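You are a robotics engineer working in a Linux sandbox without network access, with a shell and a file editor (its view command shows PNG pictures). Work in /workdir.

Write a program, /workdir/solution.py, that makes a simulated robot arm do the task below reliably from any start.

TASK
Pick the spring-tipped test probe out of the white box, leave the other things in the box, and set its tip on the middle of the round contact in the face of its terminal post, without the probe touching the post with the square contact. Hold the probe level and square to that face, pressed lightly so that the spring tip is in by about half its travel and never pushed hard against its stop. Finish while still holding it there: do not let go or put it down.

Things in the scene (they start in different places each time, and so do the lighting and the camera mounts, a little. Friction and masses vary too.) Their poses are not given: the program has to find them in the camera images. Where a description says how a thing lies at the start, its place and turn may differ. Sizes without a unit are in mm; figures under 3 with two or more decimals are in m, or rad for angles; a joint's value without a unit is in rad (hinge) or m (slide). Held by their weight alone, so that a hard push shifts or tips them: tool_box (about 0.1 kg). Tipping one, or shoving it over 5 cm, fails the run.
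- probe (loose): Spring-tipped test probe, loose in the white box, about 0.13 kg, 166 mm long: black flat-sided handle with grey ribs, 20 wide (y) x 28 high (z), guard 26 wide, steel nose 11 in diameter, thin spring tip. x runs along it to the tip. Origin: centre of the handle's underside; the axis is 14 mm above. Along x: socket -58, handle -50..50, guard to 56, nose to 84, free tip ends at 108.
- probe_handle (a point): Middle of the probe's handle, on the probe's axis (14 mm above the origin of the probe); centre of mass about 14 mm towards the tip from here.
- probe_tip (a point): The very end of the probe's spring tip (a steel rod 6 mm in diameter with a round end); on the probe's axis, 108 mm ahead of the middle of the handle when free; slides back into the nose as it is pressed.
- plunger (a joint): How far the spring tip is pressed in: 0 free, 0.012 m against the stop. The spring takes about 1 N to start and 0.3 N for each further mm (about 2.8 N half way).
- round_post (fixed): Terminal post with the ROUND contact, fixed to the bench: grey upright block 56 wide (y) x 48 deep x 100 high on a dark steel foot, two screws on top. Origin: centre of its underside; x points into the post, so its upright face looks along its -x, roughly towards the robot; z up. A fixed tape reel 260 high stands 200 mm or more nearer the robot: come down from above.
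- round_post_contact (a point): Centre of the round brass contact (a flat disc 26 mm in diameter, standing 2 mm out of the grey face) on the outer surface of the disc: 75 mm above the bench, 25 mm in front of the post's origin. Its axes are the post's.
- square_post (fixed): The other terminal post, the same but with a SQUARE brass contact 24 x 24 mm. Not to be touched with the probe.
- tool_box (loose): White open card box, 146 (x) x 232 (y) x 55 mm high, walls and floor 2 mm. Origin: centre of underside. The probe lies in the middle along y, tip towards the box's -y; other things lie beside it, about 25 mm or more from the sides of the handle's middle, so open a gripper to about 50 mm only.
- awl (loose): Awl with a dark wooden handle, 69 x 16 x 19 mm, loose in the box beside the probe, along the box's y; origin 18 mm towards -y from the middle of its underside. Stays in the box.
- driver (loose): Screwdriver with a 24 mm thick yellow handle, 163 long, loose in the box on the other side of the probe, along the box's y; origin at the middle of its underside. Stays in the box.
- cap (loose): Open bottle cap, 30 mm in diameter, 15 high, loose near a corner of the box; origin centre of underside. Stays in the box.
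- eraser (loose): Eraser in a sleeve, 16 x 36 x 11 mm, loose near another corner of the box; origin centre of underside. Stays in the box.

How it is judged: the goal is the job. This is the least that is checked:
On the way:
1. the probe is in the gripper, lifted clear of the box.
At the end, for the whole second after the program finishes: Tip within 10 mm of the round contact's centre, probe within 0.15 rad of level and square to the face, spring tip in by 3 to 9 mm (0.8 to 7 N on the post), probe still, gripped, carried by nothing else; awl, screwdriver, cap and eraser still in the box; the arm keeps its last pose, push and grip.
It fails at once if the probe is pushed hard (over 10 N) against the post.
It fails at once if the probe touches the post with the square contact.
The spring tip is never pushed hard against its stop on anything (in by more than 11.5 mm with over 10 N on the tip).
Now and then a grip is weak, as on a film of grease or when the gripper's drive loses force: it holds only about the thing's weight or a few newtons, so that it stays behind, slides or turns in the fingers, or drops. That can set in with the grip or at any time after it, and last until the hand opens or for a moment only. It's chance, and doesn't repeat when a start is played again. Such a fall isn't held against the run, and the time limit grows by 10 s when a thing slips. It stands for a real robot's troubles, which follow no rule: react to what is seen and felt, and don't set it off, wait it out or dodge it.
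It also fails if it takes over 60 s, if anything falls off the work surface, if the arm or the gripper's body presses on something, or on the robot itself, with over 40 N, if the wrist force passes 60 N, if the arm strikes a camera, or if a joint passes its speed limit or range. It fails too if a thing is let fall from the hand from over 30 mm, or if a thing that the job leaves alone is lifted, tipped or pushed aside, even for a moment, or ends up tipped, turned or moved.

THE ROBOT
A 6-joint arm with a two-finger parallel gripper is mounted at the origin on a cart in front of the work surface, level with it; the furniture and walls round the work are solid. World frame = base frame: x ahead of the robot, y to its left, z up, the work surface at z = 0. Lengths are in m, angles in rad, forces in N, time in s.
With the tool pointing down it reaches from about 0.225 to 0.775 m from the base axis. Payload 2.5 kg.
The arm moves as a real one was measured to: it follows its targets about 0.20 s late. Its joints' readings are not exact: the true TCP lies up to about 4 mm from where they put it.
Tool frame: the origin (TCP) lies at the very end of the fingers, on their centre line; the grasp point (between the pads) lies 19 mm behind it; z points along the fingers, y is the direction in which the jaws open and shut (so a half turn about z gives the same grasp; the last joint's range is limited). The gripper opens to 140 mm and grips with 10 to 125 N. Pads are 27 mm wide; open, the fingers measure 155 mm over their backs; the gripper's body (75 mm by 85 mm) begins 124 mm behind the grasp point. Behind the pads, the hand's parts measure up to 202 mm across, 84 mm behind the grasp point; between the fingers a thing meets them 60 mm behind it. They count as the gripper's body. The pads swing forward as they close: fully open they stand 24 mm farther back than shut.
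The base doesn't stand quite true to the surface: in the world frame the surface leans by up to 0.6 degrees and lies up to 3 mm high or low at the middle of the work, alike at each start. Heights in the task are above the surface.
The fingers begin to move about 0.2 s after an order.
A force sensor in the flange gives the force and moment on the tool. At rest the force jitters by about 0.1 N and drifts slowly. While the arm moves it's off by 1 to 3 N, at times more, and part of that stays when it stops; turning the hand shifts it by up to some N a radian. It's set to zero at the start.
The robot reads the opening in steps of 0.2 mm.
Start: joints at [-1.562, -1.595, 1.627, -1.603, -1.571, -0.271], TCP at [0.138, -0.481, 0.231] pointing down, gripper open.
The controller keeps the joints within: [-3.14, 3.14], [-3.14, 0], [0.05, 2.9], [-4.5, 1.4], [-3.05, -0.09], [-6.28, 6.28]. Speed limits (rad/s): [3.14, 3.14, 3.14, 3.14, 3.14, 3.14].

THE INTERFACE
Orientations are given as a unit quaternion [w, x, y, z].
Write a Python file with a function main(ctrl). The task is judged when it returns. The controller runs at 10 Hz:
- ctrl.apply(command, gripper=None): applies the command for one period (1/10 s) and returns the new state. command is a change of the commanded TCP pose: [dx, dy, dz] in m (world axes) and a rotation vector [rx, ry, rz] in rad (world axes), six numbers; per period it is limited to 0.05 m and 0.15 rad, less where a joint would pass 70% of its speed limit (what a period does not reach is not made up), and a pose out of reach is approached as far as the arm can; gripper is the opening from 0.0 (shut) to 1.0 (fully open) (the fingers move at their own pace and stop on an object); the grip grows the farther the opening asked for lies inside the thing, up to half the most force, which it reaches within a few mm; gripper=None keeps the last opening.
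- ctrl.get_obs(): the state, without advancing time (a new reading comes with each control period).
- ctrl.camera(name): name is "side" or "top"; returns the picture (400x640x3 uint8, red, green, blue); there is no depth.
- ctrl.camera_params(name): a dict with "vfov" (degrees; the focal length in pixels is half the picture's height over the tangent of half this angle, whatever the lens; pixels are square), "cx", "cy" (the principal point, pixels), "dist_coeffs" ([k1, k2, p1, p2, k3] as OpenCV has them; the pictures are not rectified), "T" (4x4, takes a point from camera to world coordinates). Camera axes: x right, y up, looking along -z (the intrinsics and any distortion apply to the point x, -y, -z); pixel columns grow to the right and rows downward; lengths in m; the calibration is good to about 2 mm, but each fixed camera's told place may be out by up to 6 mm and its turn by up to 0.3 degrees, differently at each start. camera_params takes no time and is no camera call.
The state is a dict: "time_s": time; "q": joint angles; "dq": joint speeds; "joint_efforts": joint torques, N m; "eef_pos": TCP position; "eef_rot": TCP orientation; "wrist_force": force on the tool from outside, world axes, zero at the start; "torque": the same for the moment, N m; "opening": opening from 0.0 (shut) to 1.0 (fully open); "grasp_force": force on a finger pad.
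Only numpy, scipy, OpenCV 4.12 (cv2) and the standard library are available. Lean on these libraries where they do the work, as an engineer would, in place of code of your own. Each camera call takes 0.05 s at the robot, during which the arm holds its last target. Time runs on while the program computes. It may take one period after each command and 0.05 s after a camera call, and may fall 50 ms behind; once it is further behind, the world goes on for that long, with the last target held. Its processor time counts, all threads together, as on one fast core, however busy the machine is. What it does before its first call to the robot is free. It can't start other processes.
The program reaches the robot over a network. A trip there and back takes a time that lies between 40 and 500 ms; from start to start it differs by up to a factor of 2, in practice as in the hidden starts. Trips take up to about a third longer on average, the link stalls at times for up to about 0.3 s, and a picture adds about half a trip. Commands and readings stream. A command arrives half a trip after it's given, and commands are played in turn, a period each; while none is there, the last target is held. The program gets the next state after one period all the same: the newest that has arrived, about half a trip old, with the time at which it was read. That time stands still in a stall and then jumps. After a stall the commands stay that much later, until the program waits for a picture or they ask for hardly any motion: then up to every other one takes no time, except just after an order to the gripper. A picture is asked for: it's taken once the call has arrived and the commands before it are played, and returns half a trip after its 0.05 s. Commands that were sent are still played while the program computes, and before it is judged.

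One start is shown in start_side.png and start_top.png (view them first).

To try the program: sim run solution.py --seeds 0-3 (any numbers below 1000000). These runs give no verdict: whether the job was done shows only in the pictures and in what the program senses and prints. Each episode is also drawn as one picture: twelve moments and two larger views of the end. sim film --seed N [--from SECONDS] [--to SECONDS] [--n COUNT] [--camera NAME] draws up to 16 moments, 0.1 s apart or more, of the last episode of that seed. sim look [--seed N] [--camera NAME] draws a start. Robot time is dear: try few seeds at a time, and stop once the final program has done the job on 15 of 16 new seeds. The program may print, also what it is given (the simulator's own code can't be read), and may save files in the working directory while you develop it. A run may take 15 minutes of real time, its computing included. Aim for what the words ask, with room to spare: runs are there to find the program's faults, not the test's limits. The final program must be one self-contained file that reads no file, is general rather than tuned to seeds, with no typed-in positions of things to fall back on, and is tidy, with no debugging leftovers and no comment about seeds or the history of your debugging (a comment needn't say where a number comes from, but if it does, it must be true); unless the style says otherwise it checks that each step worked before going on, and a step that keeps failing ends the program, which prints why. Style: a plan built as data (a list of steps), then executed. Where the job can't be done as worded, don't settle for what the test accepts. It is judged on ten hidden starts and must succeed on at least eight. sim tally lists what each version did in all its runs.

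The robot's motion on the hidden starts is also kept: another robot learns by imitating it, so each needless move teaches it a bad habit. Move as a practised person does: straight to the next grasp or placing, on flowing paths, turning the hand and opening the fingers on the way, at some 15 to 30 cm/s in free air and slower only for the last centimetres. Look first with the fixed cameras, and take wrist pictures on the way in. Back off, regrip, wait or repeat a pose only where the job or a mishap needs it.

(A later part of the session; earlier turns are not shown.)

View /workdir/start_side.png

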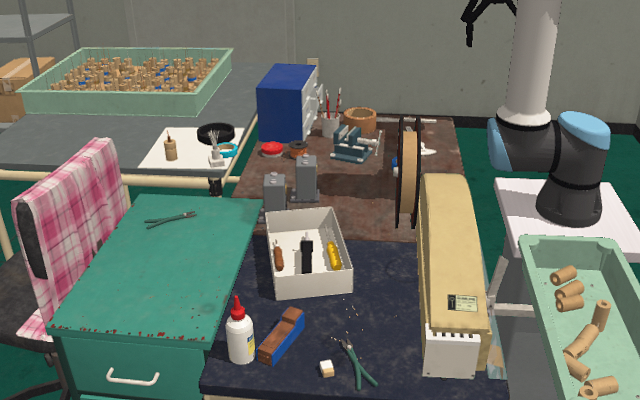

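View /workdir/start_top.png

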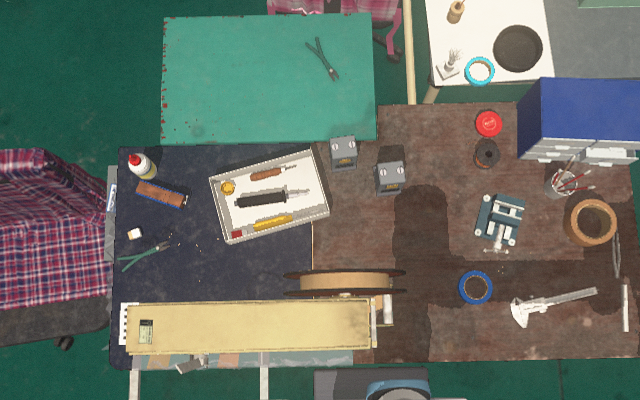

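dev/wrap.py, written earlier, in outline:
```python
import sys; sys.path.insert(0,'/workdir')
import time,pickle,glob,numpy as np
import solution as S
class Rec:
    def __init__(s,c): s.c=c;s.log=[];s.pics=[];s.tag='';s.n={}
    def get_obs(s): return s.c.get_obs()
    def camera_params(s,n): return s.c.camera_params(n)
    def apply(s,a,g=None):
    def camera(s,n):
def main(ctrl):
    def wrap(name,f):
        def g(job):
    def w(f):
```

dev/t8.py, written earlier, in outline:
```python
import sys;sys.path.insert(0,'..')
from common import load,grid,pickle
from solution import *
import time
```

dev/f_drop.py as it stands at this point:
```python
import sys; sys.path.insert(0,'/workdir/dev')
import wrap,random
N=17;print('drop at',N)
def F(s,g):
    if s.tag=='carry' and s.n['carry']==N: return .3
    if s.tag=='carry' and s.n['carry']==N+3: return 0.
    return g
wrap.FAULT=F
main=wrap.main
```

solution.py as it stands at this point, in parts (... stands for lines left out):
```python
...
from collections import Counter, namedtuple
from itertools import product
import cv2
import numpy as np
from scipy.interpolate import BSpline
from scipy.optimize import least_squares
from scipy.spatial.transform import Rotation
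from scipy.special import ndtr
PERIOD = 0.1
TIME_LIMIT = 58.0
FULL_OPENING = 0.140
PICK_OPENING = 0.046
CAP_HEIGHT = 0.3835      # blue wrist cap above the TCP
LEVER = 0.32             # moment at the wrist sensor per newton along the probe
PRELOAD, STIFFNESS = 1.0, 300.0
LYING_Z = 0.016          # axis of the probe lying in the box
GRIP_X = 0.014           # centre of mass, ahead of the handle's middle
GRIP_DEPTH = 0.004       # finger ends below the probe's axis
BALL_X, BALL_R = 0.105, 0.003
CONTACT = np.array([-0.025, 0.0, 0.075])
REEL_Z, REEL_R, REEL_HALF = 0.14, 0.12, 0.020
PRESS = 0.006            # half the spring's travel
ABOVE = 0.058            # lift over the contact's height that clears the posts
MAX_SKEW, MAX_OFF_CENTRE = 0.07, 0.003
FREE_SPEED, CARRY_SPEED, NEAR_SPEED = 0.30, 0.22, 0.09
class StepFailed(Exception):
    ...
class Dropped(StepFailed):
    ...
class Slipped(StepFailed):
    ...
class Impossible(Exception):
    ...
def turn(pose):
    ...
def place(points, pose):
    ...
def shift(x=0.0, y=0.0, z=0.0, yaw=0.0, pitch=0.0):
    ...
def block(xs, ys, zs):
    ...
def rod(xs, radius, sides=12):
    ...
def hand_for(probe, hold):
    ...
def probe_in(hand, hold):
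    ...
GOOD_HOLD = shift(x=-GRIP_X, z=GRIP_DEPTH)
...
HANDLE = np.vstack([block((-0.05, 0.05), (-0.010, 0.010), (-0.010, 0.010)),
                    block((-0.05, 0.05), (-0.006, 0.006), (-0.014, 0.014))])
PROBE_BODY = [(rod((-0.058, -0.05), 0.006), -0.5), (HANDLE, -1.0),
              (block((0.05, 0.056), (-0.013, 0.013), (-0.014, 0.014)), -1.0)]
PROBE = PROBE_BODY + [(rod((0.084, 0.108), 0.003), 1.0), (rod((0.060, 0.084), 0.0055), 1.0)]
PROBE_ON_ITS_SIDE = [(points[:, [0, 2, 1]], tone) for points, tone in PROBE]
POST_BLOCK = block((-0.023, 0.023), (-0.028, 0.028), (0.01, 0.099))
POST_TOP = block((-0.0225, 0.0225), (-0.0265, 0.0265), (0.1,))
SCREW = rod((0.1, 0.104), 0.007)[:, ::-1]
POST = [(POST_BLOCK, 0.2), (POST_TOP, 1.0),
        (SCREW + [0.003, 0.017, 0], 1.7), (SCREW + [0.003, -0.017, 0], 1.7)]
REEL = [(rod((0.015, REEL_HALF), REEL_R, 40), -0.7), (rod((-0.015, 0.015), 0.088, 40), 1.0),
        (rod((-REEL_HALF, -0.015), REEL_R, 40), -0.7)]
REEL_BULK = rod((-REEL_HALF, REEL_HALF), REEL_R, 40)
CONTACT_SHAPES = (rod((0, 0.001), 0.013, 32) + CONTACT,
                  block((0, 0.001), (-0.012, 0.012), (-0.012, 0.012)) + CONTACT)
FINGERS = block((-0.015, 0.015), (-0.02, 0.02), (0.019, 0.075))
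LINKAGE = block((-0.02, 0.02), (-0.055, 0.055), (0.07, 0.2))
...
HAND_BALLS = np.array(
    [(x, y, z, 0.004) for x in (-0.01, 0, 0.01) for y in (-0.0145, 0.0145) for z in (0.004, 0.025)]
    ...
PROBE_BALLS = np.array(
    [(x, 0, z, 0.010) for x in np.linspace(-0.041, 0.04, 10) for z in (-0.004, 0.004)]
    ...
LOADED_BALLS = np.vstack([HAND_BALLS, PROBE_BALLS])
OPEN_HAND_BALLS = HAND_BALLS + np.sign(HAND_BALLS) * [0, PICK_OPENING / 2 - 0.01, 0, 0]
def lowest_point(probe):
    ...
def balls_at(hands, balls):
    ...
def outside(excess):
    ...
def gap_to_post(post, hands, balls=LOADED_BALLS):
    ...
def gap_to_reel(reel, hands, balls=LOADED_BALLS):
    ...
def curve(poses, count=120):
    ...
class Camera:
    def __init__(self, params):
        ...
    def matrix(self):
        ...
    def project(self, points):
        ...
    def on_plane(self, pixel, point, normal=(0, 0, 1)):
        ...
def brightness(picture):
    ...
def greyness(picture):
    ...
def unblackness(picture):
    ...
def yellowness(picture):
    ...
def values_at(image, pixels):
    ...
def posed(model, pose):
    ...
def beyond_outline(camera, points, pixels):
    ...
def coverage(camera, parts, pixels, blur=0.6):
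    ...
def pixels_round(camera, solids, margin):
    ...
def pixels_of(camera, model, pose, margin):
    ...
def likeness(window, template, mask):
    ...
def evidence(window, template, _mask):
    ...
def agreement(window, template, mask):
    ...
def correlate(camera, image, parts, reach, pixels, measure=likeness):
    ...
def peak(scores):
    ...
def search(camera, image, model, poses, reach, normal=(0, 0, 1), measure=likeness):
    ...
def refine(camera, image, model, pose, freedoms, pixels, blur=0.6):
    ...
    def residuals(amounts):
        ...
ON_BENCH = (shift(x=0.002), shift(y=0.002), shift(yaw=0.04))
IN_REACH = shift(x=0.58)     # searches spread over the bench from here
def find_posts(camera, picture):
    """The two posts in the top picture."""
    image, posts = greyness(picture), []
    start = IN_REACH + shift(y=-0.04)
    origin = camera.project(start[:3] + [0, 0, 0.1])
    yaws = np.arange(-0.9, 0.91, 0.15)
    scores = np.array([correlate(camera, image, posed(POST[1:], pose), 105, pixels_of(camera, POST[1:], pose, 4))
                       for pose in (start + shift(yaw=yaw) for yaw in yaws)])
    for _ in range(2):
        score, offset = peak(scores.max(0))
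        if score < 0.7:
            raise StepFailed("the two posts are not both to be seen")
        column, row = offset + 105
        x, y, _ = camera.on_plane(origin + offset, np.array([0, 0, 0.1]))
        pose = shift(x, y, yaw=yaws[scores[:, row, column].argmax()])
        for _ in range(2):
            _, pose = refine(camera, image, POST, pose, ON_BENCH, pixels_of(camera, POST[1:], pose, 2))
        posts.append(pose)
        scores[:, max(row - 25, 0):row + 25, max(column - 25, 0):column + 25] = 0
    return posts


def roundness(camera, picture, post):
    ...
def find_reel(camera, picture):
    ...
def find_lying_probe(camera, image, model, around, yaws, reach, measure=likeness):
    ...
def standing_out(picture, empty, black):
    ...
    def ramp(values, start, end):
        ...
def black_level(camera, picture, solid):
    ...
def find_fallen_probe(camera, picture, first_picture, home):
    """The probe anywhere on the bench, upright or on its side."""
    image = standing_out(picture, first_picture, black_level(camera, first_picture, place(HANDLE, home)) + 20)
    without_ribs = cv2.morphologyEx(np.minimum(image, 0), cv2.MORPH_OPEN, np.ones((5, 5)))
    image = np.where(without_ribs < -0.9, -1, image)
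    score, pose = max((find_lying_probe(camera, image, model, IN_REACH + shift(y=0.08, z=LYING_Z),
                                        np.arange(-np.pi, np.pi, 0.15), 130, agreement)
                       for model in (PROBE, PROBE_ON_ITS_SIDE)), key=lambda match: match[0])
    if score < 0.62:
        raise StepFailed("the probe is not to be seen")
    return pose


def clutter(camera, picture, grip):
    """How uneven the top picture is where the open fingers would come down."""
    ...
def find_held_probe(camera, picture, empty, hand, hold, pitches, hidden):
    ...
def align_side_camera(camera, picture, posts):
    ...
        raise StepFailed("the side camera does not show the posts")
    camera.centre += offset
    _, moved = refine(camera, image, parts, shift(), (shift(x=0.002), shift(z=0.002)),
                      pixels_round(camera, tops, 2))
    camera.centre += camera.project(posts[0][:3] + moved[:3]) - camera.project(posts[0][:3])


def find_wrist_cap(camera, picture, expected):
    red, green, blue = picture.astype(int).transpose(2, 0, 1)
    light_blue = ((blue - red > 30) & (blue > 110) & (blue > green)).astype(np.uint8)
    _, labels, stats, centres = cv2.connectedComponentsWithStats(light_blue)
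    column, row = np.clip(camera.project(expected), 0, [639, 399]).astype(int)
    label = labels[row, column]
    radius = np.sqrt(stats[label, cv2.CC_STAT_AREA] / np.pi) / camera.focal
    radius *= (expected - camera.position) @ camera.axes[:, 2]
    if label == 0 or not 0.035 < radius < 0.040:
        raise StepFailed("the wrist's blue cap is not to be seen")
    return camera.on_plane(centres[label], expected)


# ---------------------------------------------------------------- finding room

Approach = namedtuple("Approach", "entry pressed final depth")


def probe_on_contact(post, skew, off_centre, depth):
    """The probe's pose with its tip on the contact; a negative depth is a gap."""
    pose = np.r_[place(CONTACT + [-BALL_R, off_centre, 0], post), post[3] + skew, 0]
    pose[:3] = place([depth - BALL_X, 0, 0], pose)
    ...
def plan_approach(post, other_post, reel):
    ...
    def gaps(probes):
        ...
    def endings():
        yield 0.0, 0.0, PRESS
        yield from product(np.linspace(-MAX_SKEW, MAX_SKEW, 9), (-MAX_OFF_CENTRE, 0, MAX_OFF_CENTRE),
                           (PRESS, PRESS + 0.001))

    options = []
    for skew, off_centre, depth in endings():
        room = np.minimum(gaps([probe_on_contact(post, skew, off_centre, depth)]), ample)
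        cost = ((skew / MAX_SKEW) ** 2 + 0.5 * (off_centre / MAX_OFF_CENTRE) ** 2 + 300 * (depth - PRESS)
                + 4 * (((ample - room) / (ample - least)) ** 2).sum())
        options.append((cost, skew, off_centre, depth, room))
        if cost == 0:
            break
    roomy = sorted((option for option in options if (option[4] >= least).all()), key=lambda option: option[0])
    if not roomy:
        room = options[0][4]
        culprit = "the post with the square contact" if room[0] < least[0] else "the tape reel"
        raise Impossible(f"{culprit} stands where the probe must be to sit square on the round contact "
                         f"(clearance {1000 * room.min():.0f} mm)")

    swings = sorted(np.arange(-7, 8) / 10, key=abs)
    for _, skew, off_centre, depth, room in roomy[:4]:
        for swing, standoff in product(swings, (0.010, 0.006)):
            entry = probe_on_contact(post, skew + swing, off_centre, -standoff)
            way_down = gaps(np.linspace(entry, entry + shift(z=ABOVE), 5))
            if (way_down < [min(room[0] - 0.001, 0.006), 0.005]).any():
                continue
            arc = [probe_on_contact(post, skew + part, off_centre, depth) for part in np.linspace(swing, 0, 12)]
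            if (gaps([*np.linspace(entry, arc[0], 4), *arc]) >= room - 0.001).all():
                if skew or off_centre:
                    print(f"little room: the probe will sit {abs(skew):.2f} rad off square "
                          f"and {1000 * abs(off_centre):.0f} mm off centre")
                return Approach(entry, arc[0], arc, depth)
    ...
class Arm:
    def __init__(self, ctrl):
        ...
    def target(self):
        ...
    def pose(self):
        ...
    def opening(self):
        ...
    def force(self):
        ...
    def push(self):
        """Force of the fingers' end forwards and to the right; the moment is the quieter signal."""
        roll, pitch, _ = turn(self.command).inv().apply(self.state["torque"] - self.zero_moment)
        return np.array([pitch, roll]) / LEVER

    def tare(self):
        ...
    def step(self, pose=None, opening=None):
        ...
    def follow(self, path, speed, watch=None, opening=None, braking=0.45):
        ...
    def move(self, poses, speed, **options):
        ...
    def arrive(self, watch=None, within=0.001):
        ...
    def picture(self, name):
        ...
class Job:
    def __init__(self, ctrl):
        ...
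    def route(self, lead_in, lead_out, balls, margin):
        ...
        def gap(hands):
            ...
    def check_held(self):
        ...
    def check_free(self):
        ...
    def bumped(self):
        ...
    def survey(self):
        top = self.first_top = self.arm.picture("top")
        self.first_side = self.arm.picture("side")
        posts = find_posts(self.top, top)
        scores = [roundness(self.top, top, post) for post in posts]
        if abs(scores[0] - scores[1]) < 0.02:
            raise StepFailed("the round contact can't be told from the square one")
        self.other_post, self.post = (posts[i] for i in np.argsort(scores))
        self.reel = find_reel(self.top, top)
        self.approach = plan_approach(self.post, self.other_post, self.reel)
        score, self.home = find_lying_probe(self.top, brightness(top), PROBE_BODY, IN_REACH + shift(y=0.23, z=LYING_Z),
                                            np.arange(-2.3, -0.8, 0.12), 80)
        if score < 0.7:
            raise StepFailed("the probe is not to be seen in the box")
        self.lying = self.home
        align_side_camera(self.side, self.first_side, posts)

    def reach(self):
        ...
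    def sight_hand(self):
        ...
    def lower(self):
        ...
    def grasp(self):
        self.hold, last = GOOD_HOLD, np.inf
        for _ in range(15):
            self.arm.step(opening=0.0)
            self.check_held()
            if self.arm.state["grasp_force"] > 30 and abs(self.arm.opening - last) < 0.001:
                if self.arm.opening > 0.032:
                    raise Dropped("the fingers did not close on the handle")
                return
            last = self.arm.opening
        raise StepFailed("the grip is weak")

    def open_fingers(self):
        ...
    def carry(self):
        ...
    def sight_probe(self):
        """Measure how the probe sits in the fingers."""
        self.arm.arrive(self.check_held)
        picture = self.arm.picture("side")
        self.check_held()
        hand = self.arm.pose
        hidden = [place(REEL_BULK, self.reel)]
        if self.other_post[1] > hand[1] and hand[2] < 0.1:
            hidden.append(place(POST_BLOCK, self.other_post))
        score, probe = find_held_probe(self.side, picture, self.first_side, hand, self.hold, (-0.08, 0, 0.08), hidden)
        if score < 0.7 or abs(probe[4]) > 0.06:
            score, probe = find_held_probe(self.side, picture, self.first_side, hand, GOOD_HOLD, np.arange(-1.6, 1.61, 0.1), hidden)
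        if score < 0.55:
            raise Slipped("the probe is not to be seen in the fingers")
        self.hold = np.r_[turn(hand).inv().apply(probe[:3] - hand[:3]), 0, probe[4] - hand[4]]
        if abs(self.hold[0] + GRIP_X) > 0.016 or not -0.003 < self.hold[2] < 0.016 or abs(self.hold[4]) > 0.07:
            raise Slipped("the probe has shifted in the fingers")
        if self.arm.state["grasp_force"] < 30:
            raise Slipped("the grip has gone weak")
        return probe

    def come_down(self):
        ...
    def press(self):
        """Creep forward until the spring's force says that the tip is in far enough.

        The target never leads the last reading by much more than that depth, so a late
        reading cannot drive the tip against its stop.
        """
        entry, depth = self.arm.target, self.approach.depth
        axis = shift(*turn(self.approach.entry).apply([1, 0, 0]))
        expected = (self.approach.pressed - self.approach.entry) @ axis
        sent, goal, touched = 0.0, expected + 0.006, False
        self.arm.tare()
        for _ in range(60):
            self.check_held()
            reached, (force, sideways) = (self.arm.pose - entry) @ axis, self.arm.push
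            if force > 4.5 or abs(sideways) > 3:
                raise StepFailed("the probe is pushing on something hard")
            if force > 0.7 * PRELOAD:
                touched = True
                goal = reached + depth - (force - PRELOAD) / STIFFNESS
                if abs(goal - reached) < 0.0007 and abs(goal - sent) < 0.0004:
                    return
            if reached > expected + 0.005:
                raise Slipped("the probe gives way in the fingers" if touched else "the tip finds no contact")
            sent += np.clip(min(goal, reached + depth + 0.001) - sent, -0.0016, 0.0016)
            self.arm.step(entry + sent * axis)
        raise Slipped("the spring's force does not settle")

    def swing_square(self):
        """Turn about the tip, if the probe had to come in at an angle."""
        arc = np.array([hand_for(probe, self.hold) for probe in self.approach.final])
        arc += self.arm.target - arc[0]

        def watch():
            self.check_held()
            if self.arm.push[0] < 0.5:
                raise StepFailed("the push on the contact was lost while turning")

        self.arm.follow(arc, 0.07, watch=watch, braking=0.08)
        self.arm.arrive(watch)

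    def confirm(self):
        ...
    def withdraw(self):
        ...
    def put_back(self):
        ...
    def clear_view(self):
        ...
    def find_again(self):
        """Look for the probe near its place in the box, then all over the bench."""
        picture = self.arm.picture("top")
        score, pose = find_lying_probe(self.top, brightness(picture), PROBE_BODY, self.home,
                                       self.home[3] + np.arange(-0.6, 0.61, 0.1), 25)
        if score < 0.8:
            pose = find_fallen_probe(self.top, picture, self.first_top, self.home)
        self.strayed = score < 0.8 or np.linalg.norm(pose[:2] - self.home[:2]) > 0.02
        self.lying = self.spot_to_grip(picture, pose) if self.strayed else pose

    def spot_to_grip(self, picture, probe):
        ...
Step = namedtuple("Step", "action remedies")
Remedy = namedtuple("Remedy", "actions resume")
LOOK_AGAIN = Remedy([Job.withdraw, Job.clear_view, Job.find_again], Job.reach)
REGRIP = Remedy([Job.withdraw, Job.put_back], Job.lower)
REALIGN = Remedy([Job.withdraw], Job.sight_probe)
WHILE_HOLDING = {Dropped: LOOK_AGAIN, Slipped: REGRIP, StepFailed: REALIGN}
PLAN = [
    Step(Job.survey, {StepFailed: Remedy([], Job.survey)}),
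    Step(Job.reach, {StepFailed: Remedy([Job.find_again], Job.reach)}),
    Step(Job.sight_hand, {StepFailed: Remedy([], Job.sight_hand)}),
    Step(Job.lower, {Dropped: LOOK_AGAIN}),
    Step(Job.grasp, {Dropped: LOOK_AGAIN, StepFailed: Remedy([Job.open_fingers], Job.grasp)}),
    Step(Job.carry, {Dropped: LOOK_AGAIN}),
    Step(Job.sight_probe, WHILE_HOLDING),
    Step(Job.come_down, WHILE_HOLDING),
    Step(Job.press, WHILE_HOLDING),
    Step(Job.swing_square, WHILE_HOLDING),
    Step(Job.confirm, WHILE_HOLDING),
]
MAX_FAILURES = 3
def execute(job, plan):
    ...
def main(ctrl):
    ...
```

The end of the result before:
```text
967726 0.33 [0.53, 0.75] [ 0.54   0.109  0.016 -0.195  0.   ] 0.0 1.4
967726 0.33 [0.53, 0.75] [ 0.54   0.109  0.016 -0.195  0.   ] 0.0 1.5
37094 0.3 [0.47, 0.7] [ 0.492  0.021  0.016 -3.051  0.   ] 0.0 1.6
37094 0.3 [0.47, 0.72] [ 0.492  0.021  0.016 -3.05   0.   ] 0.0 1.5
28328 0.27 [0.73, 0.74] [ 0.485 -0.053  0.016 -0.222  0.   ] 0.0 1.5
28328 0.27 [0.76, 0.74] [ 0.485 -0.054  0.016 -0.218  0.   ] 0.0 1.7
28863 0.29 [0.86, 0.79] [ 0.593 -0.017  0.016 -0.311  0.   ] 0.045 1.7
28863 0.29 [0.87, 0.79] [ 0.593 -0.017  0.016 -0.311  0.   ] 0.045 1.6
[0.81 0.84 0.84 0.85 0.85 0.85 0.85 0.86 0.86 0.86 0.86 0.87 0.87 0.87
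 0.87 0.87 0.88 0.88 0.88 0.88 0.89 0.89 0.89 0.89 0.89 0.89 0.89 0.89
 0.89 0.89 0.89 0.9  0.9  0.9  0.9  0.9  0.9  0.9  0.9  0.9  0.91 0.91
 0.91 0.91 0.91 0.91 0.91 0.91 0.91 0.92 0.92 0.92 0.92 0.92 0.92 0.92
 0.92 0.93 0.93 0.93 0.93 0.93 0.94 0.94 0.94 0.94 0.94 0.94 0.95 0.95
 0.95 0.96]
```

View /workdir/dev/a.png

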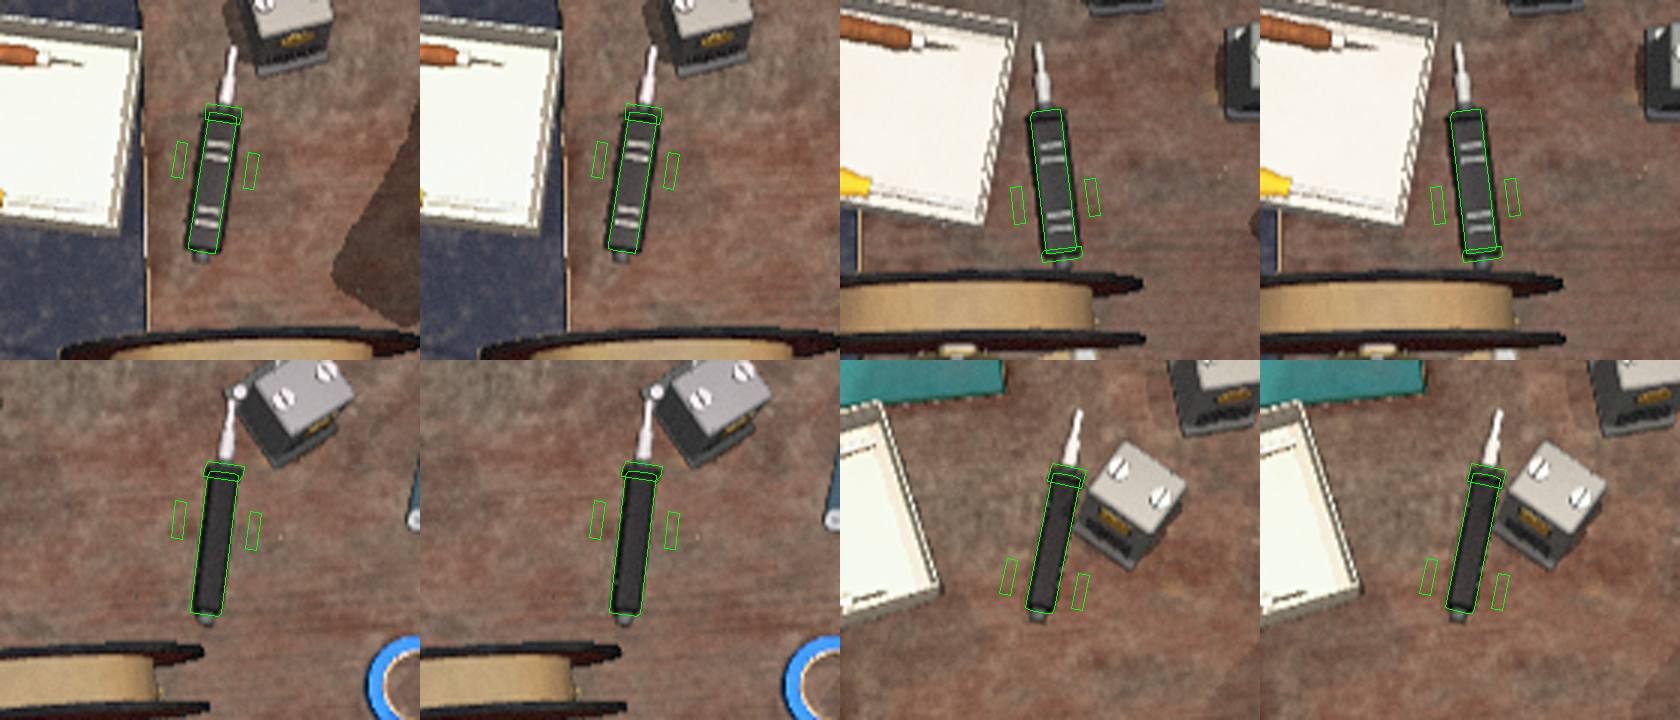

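```bash
cd /workdir; python3 - <<'E'
s=open('solution.py').read()
def rep(a,b,n=1):
    global s
    assert s.count(a)>=1,a
    s=s.replace(a,b)
rep('''        raise StepFailed("the probe is not to be seen")
    return pose
''','''        raise StepFailed("the probe is not to be seen")
    # The handle looks much the same either way round; the steel shows which end is the tip.
    other_way = pose - shift(yaw=np.copysign(np.pi, pose[3]))
    ahead, behind = (values_at(image, pixels_of(camera, PROBE[3:], end, 0)).mean() for end in (pose, other_way))
    return other_way if behind > ahead + 0.2 else pose
''')
rep("        if score < 0.8:\n            pose = find_fallen","        if score < 0.7:\n            pose = find_fallen")
rep("self.strayed = score < 0.8 or np.linalg.norm(pose[:2] - self.home[:2]) > 0.02","self.strayed = np.linalg.norm(pose[:2] - self.home[:2]) > 0.012")
open('solution.py','w').write(s)
E
cat > dev/f_weak.py <<'E'
import sys; sys.path.insert(0,'/workdir/dev')
import wrap
def F(s,g):
    if s.tag=='press' and s.n['press']==3: return .0197/.14
    return g
wrap.FAULT=F
main=wrap.main
E
sim run dev/f_drop.py --seeds 5 & sim run dev/f_drop.py --seeds 7; wait; sim run dev/f_weak.py --seeds 1
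```

```text
seed 7: ran (27.75 s, 1.53 s of it while the program computed)
  peaks (forces smoothed over 0.04 s; joint_speed as a share of its limit): {'wrist_N': 8.95, 'joint_speed': 0.36}
  printed:
    drop at 17
    rec 197994
    8.7 s, carry: the probe has left the fingers
    holding: tip in by 5.7 mm (2.7 N), 0.3 mm from the middle, 0.00 rad off level
    survey 0.0 | reach 0.3 | sight_hand 4.5 | lower 4.8 | grasp 5.8 | carry 6.4 | withdraw 8.7 | clear_view 8.7 | find_again 10.4 | reach 10.6 | sight_hand 13.9 | lower 14.1 | grasp 21.1 | carry 21.5 | sight_probe 22.8 | come_down 23.3 | press 24.4 | swing_square 25.9 | confirm 25.9 min grip 0 hold [-14.6   0.    9.4   0.  -29.7] post [ 0.648 -0.036  0.076]
seed 5: ran (28.04 s, 1.49 s of it while the program computed)
  peaks (forces smoothed over 0.04 s; joint_speed as a share of its limit): {'wrist_N': 7.02, 'joint_speed': 0.36}
  printed:
    drop at 17
    rec 198083
    9.0 s, carry: the probe has left the fingers
    holding: tip in by 5.5 mm (2.6 N), 0.2 mm from the middle, 0.00 rad off level
    survey 0.0 | reach 0.5 | sight_hand 4.9 | lower 5.1 | grasp 6.1 | carry 6.6 | withdraw 9.0 | clear_view 9.0 | find_again 10.7 | reach 10.8 | sight_hand 14.0 | lower 14.2 | grasp 21.1 | carry 21.7 | sight_probe 23.0 | come_down 23.6 | press 24.7 | swing_square 26.3 | confirm 26.3 min grip 0 hold [-16.1   0.    9.5   0.  -35.2] post [0.655 0.049 0.217]
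seed 5 drawn, picture: /workdir/pics/film_34_5.png
1 run
seed 7 drawn, picture: /workdir/pics/film_35_7.png
1 run
seed 1: ran (29.6 s, 0.7 s of it while the program computed)
  peaks (forces smoothed over 0.04 s; joint_speed as a share of its limit): {'wrist_N': 5.57, 'joint_speed': 0.3}
  printed:
    rec 248187
    little room: the probe will sit 0.07 rad off square and 3 mm off centre
    13.8 s, confirm: the grip has gone weak
    holding: tip in by 6.2 mm (2.9 N), 1.3 mm from the middle, 0.00 rad off level
    survey 0.0 | reach 0.3 | sight_hand 4.8 | lower 5.1 | grasp 6.1 | carry 6.7 | sight_probe 8.6 | come_down 9.2 | press 10.2 | swing_square 12.1 | confirm 13.6 | withdraw 13.8 | put_back 16.4 | lower 19.8 | grasp 20.1 | carry 20.6 | sight_probe 22.6 | come_down 23.1 | press 24.2 | swing_square 26.1 | confirm 27.7 min grip 5 hold [-13.8  -0.    6.7   0.    5.1] post [ 0.584  0.054 -0.208]
seed 1 drawn, picture: /workdir/pics/film_36_1.png
1 run
```

```bash
cd /workdir/dev; cat > t12.py <<'E'
from t8 import *
import glob
for f in sorted(glob.glob('r_*.pkl'))[::2]:
    d=pickle.load(open(f,'rb'));t=d['job']['top']
    tag,_,p,o=d['pics'][2];e=o['eef_pos']+d['off'][:3]+[0,0,CAP_HEIGHT];u,v=t.project(e).astype(int)
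    r,g,b=p.astype(int).transpose(2,0,1);out=[]
    for a,c in((30,110),(22,100),(38,125)):
        m=((b-r>a)&(b>c)&(b>g)).astype(np.uint8);_,l,st,ce=cv2.connectedComponentsWithStats(m);k=l[v,u]
        out+=[round(1e3*np.sqrt(st[k,4]/np.pi)/t.focal*((e-t.position)@t.axes[:,2]),1),(ce[k]-t.project(e)).round(1)]
    print(f,p[v,u],*out)
fr=[]
for d in D:
    c=Camera(d['top_p']);p=d['top'][0];r,g,b=p.astype(int).transpose(2,0,1);m=((b-r>30)&(b>110)&(b>g));u,v=c.project([.68,.3,0]).astype(int);fr.append((m[v-70:v+30,u-70:u+90].mean().round(3)))
print(np.sort(fr)[-12:])
E
python3 t12.py; cat ../solution.py | sed -n 1,60p; awk 'length>120' ../solution.py; python3 -m pyflakes ../solution.py
```

```text
r_000.pkl [162 219 234] 36.7 [ 0. -0.] 37.1 [0.3 0.4] 36.2 [-0.1 -0.3]
r_002.pkl [168 219 230] 37.4 [ 0. -0.] 37.7 [-0.1  0.2] 36.5 [-0.1 -0.8]
r_197994.pkl [184 233 247] 37.2 [-0.3  0.3] 37.8 [-0.2  0.6] 36.3 [-0.7 -0.4]
r_248187.pkl [167 220 231] 37.4 [ 0. -0.] 37.7 [-0.1  0.3] 36.6 [-0.1 -0.7]
r_25639.pkl [190 235 246] 36.9 [ 0. -0.] 37.4 [0.2 0.2] 35.8 [-0.5 -0.7]
r_26162.pkl [172 223 236] 37.6 [0. 0.] 37.8 [-0.   0.1] 37.2 [ 0.2 -0.2]
r_26190.pkl [188 233 245] 35.8 [ 0. -0.] 37.3 [0.8 1.1] 35.3 [-0.2 -0.3]
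r_28328.pkl [189 238 248] 36.9 [ 1.2 -0.6] 37.4 [ 1.6 -0.4] 36.2 [ 0.9 -1.2]
r_37094.pkl [184 233 246] 37.3 [-0.7  0.7] 37.8 [-0.5  1. ] 36.3 [-1.  0.]
[0.    0.    0.    0.    0.    0.    0.    0.    0.001 0.001 0.001 0.006]
"""Take the test probe out of the box and hold its tip on the round contact.

Places are kept in the world as the top camera sees it. The hand is tied to that world
by the blue cap on the wrist, the side camera by the two posts. A pose is
[x, y, z, yaw, pitch]: yaw is where the probe's tip points, pitch is positive nose down.
"""
from collections import Counter, namedtuple
from itertools import product

import cv2
import numpy as np
from scipy.interpolate import BSpline
from scipy.optimize import least_squares
from scipy.spatial.transform import Rotation
from scipy.special import ndtr

PERIOD = 0.1
TIME_LIMIT = 58.0
FULL_OPENING = 0.140
PICK_OPENING = 0.046
CAP_HEIGHT = 0.3835      # blue wrist cap above the TCP
LEVER = 0.32             # moment at the wrist sensor per newton along the probe
PRELOAD, STIFFNESS = 1.0, 300.0

LYING_Z = 0.016          # axis of the probe lying in the box
GRIP_X = 0.014           # centre of mass, ahead of the handle's middle
GRIP_DEPTH = 0.004       # finger ends below the probe's axis
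BALL_X, BALL_R = 0.105, 0.003
CONTACT = np.array([-0.025, 0.0, 0.075])
REEL_Z, REEL_R, REEL_HALF = 0.14, 0.12, 0.020

PRESS = 0.006            # half the spring's travel
ABOVE = 0.058            # lift over the contact's height that clears the posts
MAX_SKEW, MAX_OFF_CENTRE = 0.07, 0.003
FREE_SPEED, CARRY_SPEED, NEAR_SPEED = 0.30, 0.22, 0.09


class StepFailed(Exception):
    """A step did not work; the plan says what to do about it."""


class Dropped(StepFailed):
    """The probe is not in the hand."""


class Slipped(StepFailed):
    """The probe is in the hand, but not held well."""


class Impossible(Exception):
    """There is no sense in going on."""


# ---------------------------------------------------------------- geometry

def turn(pose):
    return Rotation.from_euler("ZY", np.asarray(pose)[..., 3:5])


def place(points, pose):
            score, probe = find_held_probe(self.side, picture, self.first_side, hand, GOOD_HOLD, np.arange(-1.6, 1.61, 0.1), hidden)
```

```bash
cd /workdir; python3 - <<'E'
s=open('solution.py').read()
def rep(a,b,n=1):
    global s
    assert s.count(a)>=1,a
    s=s.replace(a,b)
i=s.index("def find_wrist_cap");j=s.index("\n\n# ---------------------------------------------------------------- finding room")
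s=s[:i]+'''def find_wrist_cap(camera, picture, expected):
    """The centre of the wrist's blue cap, at the height where it is expected."""
    red, green, blue = picture.astype(int).transpose(2, 0, 1)
    light_blue = (green - red > 16) & (blue - red > 22) & (blue > green - 4) & (blue > 90) & (red > 0.5 * blue)
    contours, _ = cv2.findContours(light_blue.astype(np.uint8), cv2.RETR_EXTERNAL, cv2.CHAIN_APPROX_SIMPLE)
    metres_per_pixel = (expected - camera.position) @ camera.axes[:, 2] / camera.focal
    for contour in contours:
        moments = cv2.moments(cv2.convexHull(contour))
        if abs(np.sqrt(moments["m00"] / np.pi) * metres_per_pixel - CAP_RADIUS) < 0.003:
            centre = camera.on_plane(np.array([moments["m10"], moments["m01"]]) / moments["m00"], expected)
            if np.linalg.norm(centre - expected) < 0.02:
                return centre
    raise StepFailed("the wrist's blue cap is not to be seen")
'''+s[j:]
rep("CAP_HEIGHT = 0.3835      # blue wrist cap above the TCP\n","CAP_HEIGHT = 0.382       # blue wrist cap above the TCP\nCAP_RADIUS = 0.0375\n")
rep('''        score, probe = find_held_probe(self.side, picture, self.first_side, hand, self.hold, (-0.08, 0, 0.08), hidden)
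        if score < 0.7 or abs(probe[4]) > 0.06:
            score, probe = find_held_probe(self.side, picture, self.first_side, hand, GOOD_HOLD, np.arange(-1.6, 1.61, 0.1), hidden)
''','''        for pitches in ((-0.08, 0, 0.08), np.arange(-1.6, 1.61, 0.1)):
            score, probe = find_held_probe(self.side, picture, self.first_side, hand, self.hold, pitches, hidden)
            if score > 0.7 and abs(probe[4]) < 0.08:
                break
''')
rep('"entry pressed final depth"','"entry arc depth"');rep("Approach(entry, arc[0], arc, depth)","Approach(entry, arc, depth)");rep("self.approach.pressed","self.approach.arc[0]");rep("self.approach.final","self.approach.arc")
rep("Approach = namedtuple","# Probe poses: entry is just short of the contact, arc runs from first pressed home to the final pose.\nApproach = namedtuple")
rep('''self.arm.state["grasp_force"] > 30''','''self.arm.state["grasp_force"] > FIRM_GRIP''');rep('''self.arm.state["grasp_force"] < 30''','''self.arm.state["grasp_force"] < FIRM_GRIP''')
rep("PRELOAD, STIFFNESS","FIRM_GRIP = 30.0         # least pad force of a sound grip\nPRELOAD, STIFFNESS")
rep('''"""Force of the fingers' end forwards and to the right; the moment is the quieter signal."""''','''"""How hard the fingers' end pushes forwards and sideways, from the moment (the quieter signal)."""''')
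open('solution.py','w').write(s)
E
cd dev; cat > t12.py <<'E'
from t8 import *
import glob,solution
class U(pickle.Unpickler):
    def find_class(s,m,n): return (lambda *a:None) if 0 else (type('A',(),{'__new__':lambda c,*a:object.__new__(c)}) if n=='Approach' else super().find_class(m,n))
for f in sorted(glob.glob('r_*.pkl')):
    d=U(open(f,'rb')).load();t=d['job']['top']
    tag,_,p,o=d['pics'][2];e=o['eef_pos']+d['off'][:3]+[0,0,CAP_HEIGHT];out=[]
    for gain in([1,1,1],[1.12,1.1,1.05],[.7,.7,.7],[.93,1,1.07],[1.04,1,.95]):
        try: out.append(((find_wrist_cap(t,np.clip(p*np.array(gain),0,255).astype(np.uint8),e)-e)[:2]*1e3).round(1))
        except StepFailed: out.append('FAIL')
    print(f,*out)
E
python3 t12.py; cd ..; sed -n '/^class Job/,/def withdraw/p' solution.py
```

```text
r_000.pkl [-0.4 -1.4] [-0.7 -1.6] [1.1 0.2] [-0.5 -1.7] [-0.6 -1.2]
r_001.pkl [0.5 0.1] [0.3 0.1] [1.1 2.1] [ 0.5 -0. ] [0.4 0.1]
r_002.pkl [0.2 0.6] [0.  0.6] [1.6 0.3] [0.  0.4] [0.3 0.5]
r_003.pkl [ 0.4 -0. ] [0.3 0. ] [1.  0.3] [ 0.3 -0.3] [0.3 0.1]
r_197994.pkl [-0.6  0.4] [-0.7  0.4] [1.  1.2] [-0.7  0.3] [-0.6  0.4]
r_198083.pkl [ 0.3 -0.7] [ 0.1 -0.8] [1.6 0.2] [-0.2 -0.5] [ 0.1 -0.6]
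r_248187.pkl [0.1 0.5] [0.  0.5] [1.5 0.4] [-0.1  0.4] [0.1 0.5]
r_25631.pkl [ 0.  -0.6] [-0.1 -0.6] [1.4 0.8] [-0.2 -0.5] [-0.  -0.5]
r_25639.pkl [ 0.  -0.2] [-0.1 -0.1] [1.5 0.9] [-0.4 -0.2] [-0.1 -0.1]
r_25781.pkl [0.6 0.2] [0.4 0.2] [1.  0.4] [0.5 0.1] [0.4 0.2]
r_26162.pkl [0.4 0.1] [0.1 0.1] [ 1.  -0.3] [0.7 0.2] [0.2 0.2]
r_26179.pkl [-0.1 -0.4] [-0.1 -0.6] [1.9 0.4] [-0.4 -0.4] [-0.1 -0.3]
r_26190.pkl [-1.7 -1.4] [-1.8 -1.4] [1.1 0.6] [-1.9 -1.4] [-1.6 -1.3]
r_26220.pkl [-1.4 -1.2] [-1.6 -1.3] [2.3 0.4] [-1.4 -1.4] [-1.3 -1.1]
r_28328.pkl [ 0.8 -2.5] [ 0.7 -2.5] [ 2.3 -1.1] [ 0.4 -2.4] [ 0.8 -2.5]
r_28863.pkl [ 1.5 -0. ] [0.6 0.3] [6.4 4.8] [ 0.4 -0. ] [0.7 0.2]
r_37094.pkl [-1.2  0.9] [-1.3  0.9] [0.5 1.6] [-1.3  1.1] [-1.2  1. ]
r_967726.pkl [ 0.5 -2.1] [ 0.3 -1.9] [ 2.1 -0.7] [ 0.3 -1.7] [ 0.5 -1.9]
class Job:
    def __init__(self, ctrl):
        self.arm = Arm(ctrl)
        self.top, self.side = (Camera(ctrl.camera_params(name)) for name in ("top", "side"))
        self.first_top = self.first_side = None      # pictures without the arm in them
        self.post = self.other_post = self.reel = self.approach = None
        self.home = None         # where the probe lay in the box
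        self.lying = None        # where it is to be picked up
        self.strayed = False     # whether that is away from its place
        self.bumped_at = []      # spots where the fingers could not get down
        self.hold = GOOD_HOLD
        self.way_in = None       # where in the arm's trail it began to come down to the post

    def route(self, lead_in, lead_out, balls, margin):
        """A path between two runs of poses, bowed away from the reel as far as need be."""
        def gap(hands):
            return gap_to_reel(self.reel, hands, balls)

        first, last = lead_in[-1], lead_out[0]
        margin = min(margin, 0.8 * gap(np.array([*lead_in, *lead_out])))
        for bow, share in product(np.arange(0, 0.36, 0.02), (0.5, 0.75, 1.0, 1.1, 0.0)):
            path = curve([*lead_in, first + share * (last - first) + shift(x=bow), *lead_out])
            if gap(path) >= margin:
                return path
        raise Impossible("there is no path round the reel")

    def check_held(self):
        if self.arm.opening < 0.010:
            raise Dropped("the probe has left the fingers")

    def check_free(self):
        self.check_held()
        if np.linalg.norm(self.arm.push) > 1.5 or self.arm.force[2] > 4:
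            raise StepFailed("the probe met something on the way down")

    def bumped(self):
        return self.arm.force[2] > 4

    def survey(self):
        top = self.first_top = self.arm.picture("top")
        self.first_side = self.arm.picture("side")
        posts = find_posts(self.top, top)
        scores = [roundness(self.top, top, post) for post in posts]
        if abs(scores[0] - scores[1]) < 0.02:
            raise StepFailed("the round contact can't be told from the square one")
        self.other_post, self.post = (posts[i] for i in np.argsort(scores))
        self.reel = find_reel(self.top, top)
        self.approach = plan_approach(self.post, self.other_post, self.reel)
        score, self.home = find_lying_probe(self.top, brightness(top), PROBE_BODY, IN_REACH + shift(y=0.23, z=LYING_Z),
                                            np.arange(-2.3, -0.8, 0.12), 80)
        if score < 0.7:
            raise StepFailed("the probe is not to be seen in the box")
        self.lying = self.home
        align_side_camera(self.side, self.first_side, posts)

    def reach(self):
        """Bring the open fingers to just above the box, over the handle."""
        hover = hand_for(self.lying, GOOD_HOLD) + shift(z=0.052)
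        path = self.route([self.arm.target], [hover + shift(z=0.13), hover], HAND_BALLS, 0.04)
        self.arm.follow(path, FREE_SPEED, opening=PICK_OPENING)
        self.arm.arrive()

    def sight_hand(self):
        picture = self.arm.picture("top")
        cap = self.arm.pose[:3] + [0, 0, CAP_HEIGHT]
        self.arm.offset = self.arm.offset + shift(*(find_wrist_cap(self.top, picture, cap) - cap))

    def lower(self):
        """Down round the handle."""
        grip = hand_for(self.lying, GOOD_HOLD)
        halfway = grip + shift(z=0.6 * (self.arm.target[2] - grip[2]))
        self.arm.tare()
        if (self.arm.move([halfway, grip], 0.01 if self.strayed else NEAR_SPEED, watch=self.bumped, braking=0.2)
                or self.arm.arrive(self.bumped, 0.004)):
            self.arm.step(self.arm.pose + shift(z=0.003))
            self.bumped_at.append(self.lying)
            raise Dropped("the fingers met something on the way to the handle")
        # A fallen probe may lie on its side, lower than it stood.
        if self.strayed and self.arm.move([grip - shift(z=0.008)], 0.005, watch=self.bumped):
            self.arm.step(self.arm.pose + shift(z=0.004))

    def grasp(self):
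        self.hold, last = GOOD_HOLD, np.inf
        for _ in range(15):
            self.arm.step(opening=0.0)
            self.check_held()
            if self.arm.state["grasp_force"] > FIRM_GRIP and abs(self.arm.opening - last) < 0.001:
                if self.arm.opening > 0.032:
                    raise Dropped("the fingers did not close on the handle")
                return
            last = self.arm.opening
        raise StepFailed("the grip is weak")

    def open_fingers(self):
        for _ in range(15):
            self.arm.step(opening=PICK_OPENING)
            if self.arm.opening > PICK_OPENING - 0.004:
                return
        raise StepFailed("the fingers do not open")

    def carry(self):
        """Straight up out of the box, then over the posts to above the way in."""
        start = self.arm.target
        above = hand_for(self.approach.entry, self.hold) + shift(z=ABOVE)
        rise = above[2] - start[2]
        path = self.route([start, start + shift(z=0.55 * rise), start + shift(z=rise)], [above], LOADED_BALLS, 0.015)
        self.arm.follow(path, CARRY_SPEED, watch=self.check_held)

    def sight_probe(self):
        """Measure how the probe sits in the fingers."""
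        self.arm.arrive(self.check_held)
        picture = self.arm.picture("side")
        self.check_held()
        hand = self.arm.pose
        hidden = [place(REEL_BULK, self.reel)]
        if self.other_post[1] > hand[1] and hand[2] < 0.1:
            hidden.append(place(POST_BLOCK, self.other_post))
        for pitches in ((-0.08, 0, 0.08), np.arange(-1.6, 1.61, 0.1)):
            score, probe = find_held_probe(self.side, picture, self.first_side, hand, self.hold, pitches, hidden)
            if score > 0.7 and abs(probe[4]) < 0.08:
                break
        if score < 0.55:
            raise Slipped("the probe is not to be seen in the fingers")
        self.hold = np.r_[turn(hand).inv().apply(probe[:3] - hand[:3]), 0, probe[4] - hand[4]]
        if abs(self.hold[0] + GRIP_X) > 0.016 or not -0.003 < self.hold[2] < 0.016 or abs(self.hold[4]) > 0.07:
            raise Slipped("the probe has shifted in the fingers")
        if self.arm.state["grasp_force"] < FIRM_GRIP:
            raise Slipped("the grip has gone weak")
        return probe

    def come_down(self):
        entry = hand_for(self.approach.entry, self.hold)
        self.way_in = len(self.arm.trail) - 1
        self.arm.tare()
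        self.arm.move([entry + shift(z=0.8 * ABOVE), entry], NEAR_SPEED, watch=self.check_free, braking=0.2)

    def press(self):
        """Creep forward until the spring's force says that the tip is in far enough.

        The target never leads the last reading by much more than that depth, so a late
        reading cannot drive the tip against its stop.
        """
        entry, depth = self.arm.target, self.approach.depth
        axis = shift(*turn(self.approach.entry).apply([1, 0, 0]))
        expected = (self.approach.arc[0] - self.approach.entry) @ axis
        sent, goal, touched = 0.0, expected + 0.006, False
        self.arm.tare()
        for _ in range(60):
            self.check_held()
            reached, (force, sideways) = (self.arm.pose - entry) @ axis, self.arm.push
            if force > 4.5 or abs(sideways) > 3:
                raise StepFailed("the probe is pushing on something hard")
            if force > 0.7 * PRELOAD:
                touched = True
                goal = reached + depth - (force - PRELOAD) / STIFFNESS
                if abs(goal - reached) < 0.0007 and abs(goal - sent) < 0.0004:
                    return
            if reached > expected + 0.005:
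                raise Slipped("the probe gives way in the fingers" if touched else "the tip finds no contact")
            sent += np.clip(min(goal, reached + depth + 0.001) - sent, -0.0016, 0.0016)
            self.arm.step(entry + sent * axis)
        raise Slipped("the spring's force does not settle")

    def swing_square(self):
        """Turn about the tip, if the probe had to come in at an angle."""
        arc = np.array([hand_for(probe, self.hold) for probe in self.approach.arc])
        arc += self.arm.target - arc[0]

        def watch():
            self.check_held()
            if self.arm.push[0] < 0.5:
                raise StepFailed("the push on the contact was lost while turning")

        self.arm.follow(arc, 0.07, watch=watch, braking=0.08)
        self.arm.arrive(watch)

    def confirm(self):
        """See that the tip is on the contact's middle, and feel that the push is right and steady."""
        before = self.arm.push[0]
        probe = self.sight_probe()
        tip = place([BALL_X + BALL_R - self.approach.depth, 0, 0], probe)
        miss = np.linalg.norm((turn(self.post).inv().apply(tip - self.post[:3]) - CONTACT)[1:])
        self.arm.step()
        self.check_held()
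        force = self.arm.push[0]
        depth = (force - PRELOAD) / STIFFNESS
        if miss > 0.006 or abs(probe[4]) > 0.06:
            raise Slipped("the tip is off the middle of the contact")
        if abs(depth - PRESS) > 0.0025 or abs(force - before) > 0.25:
            raise Slipped(f"the push does not hold ({force:.1f} N)")
        print(f"holding: tip in by {1000 * depth:.1f} mm ({force:.1f} N), "
              f"{1000 * miss:.1f} mm from the middle, {abs(probe[4]):.2f} rad off level")

    def withdraw(self):
```

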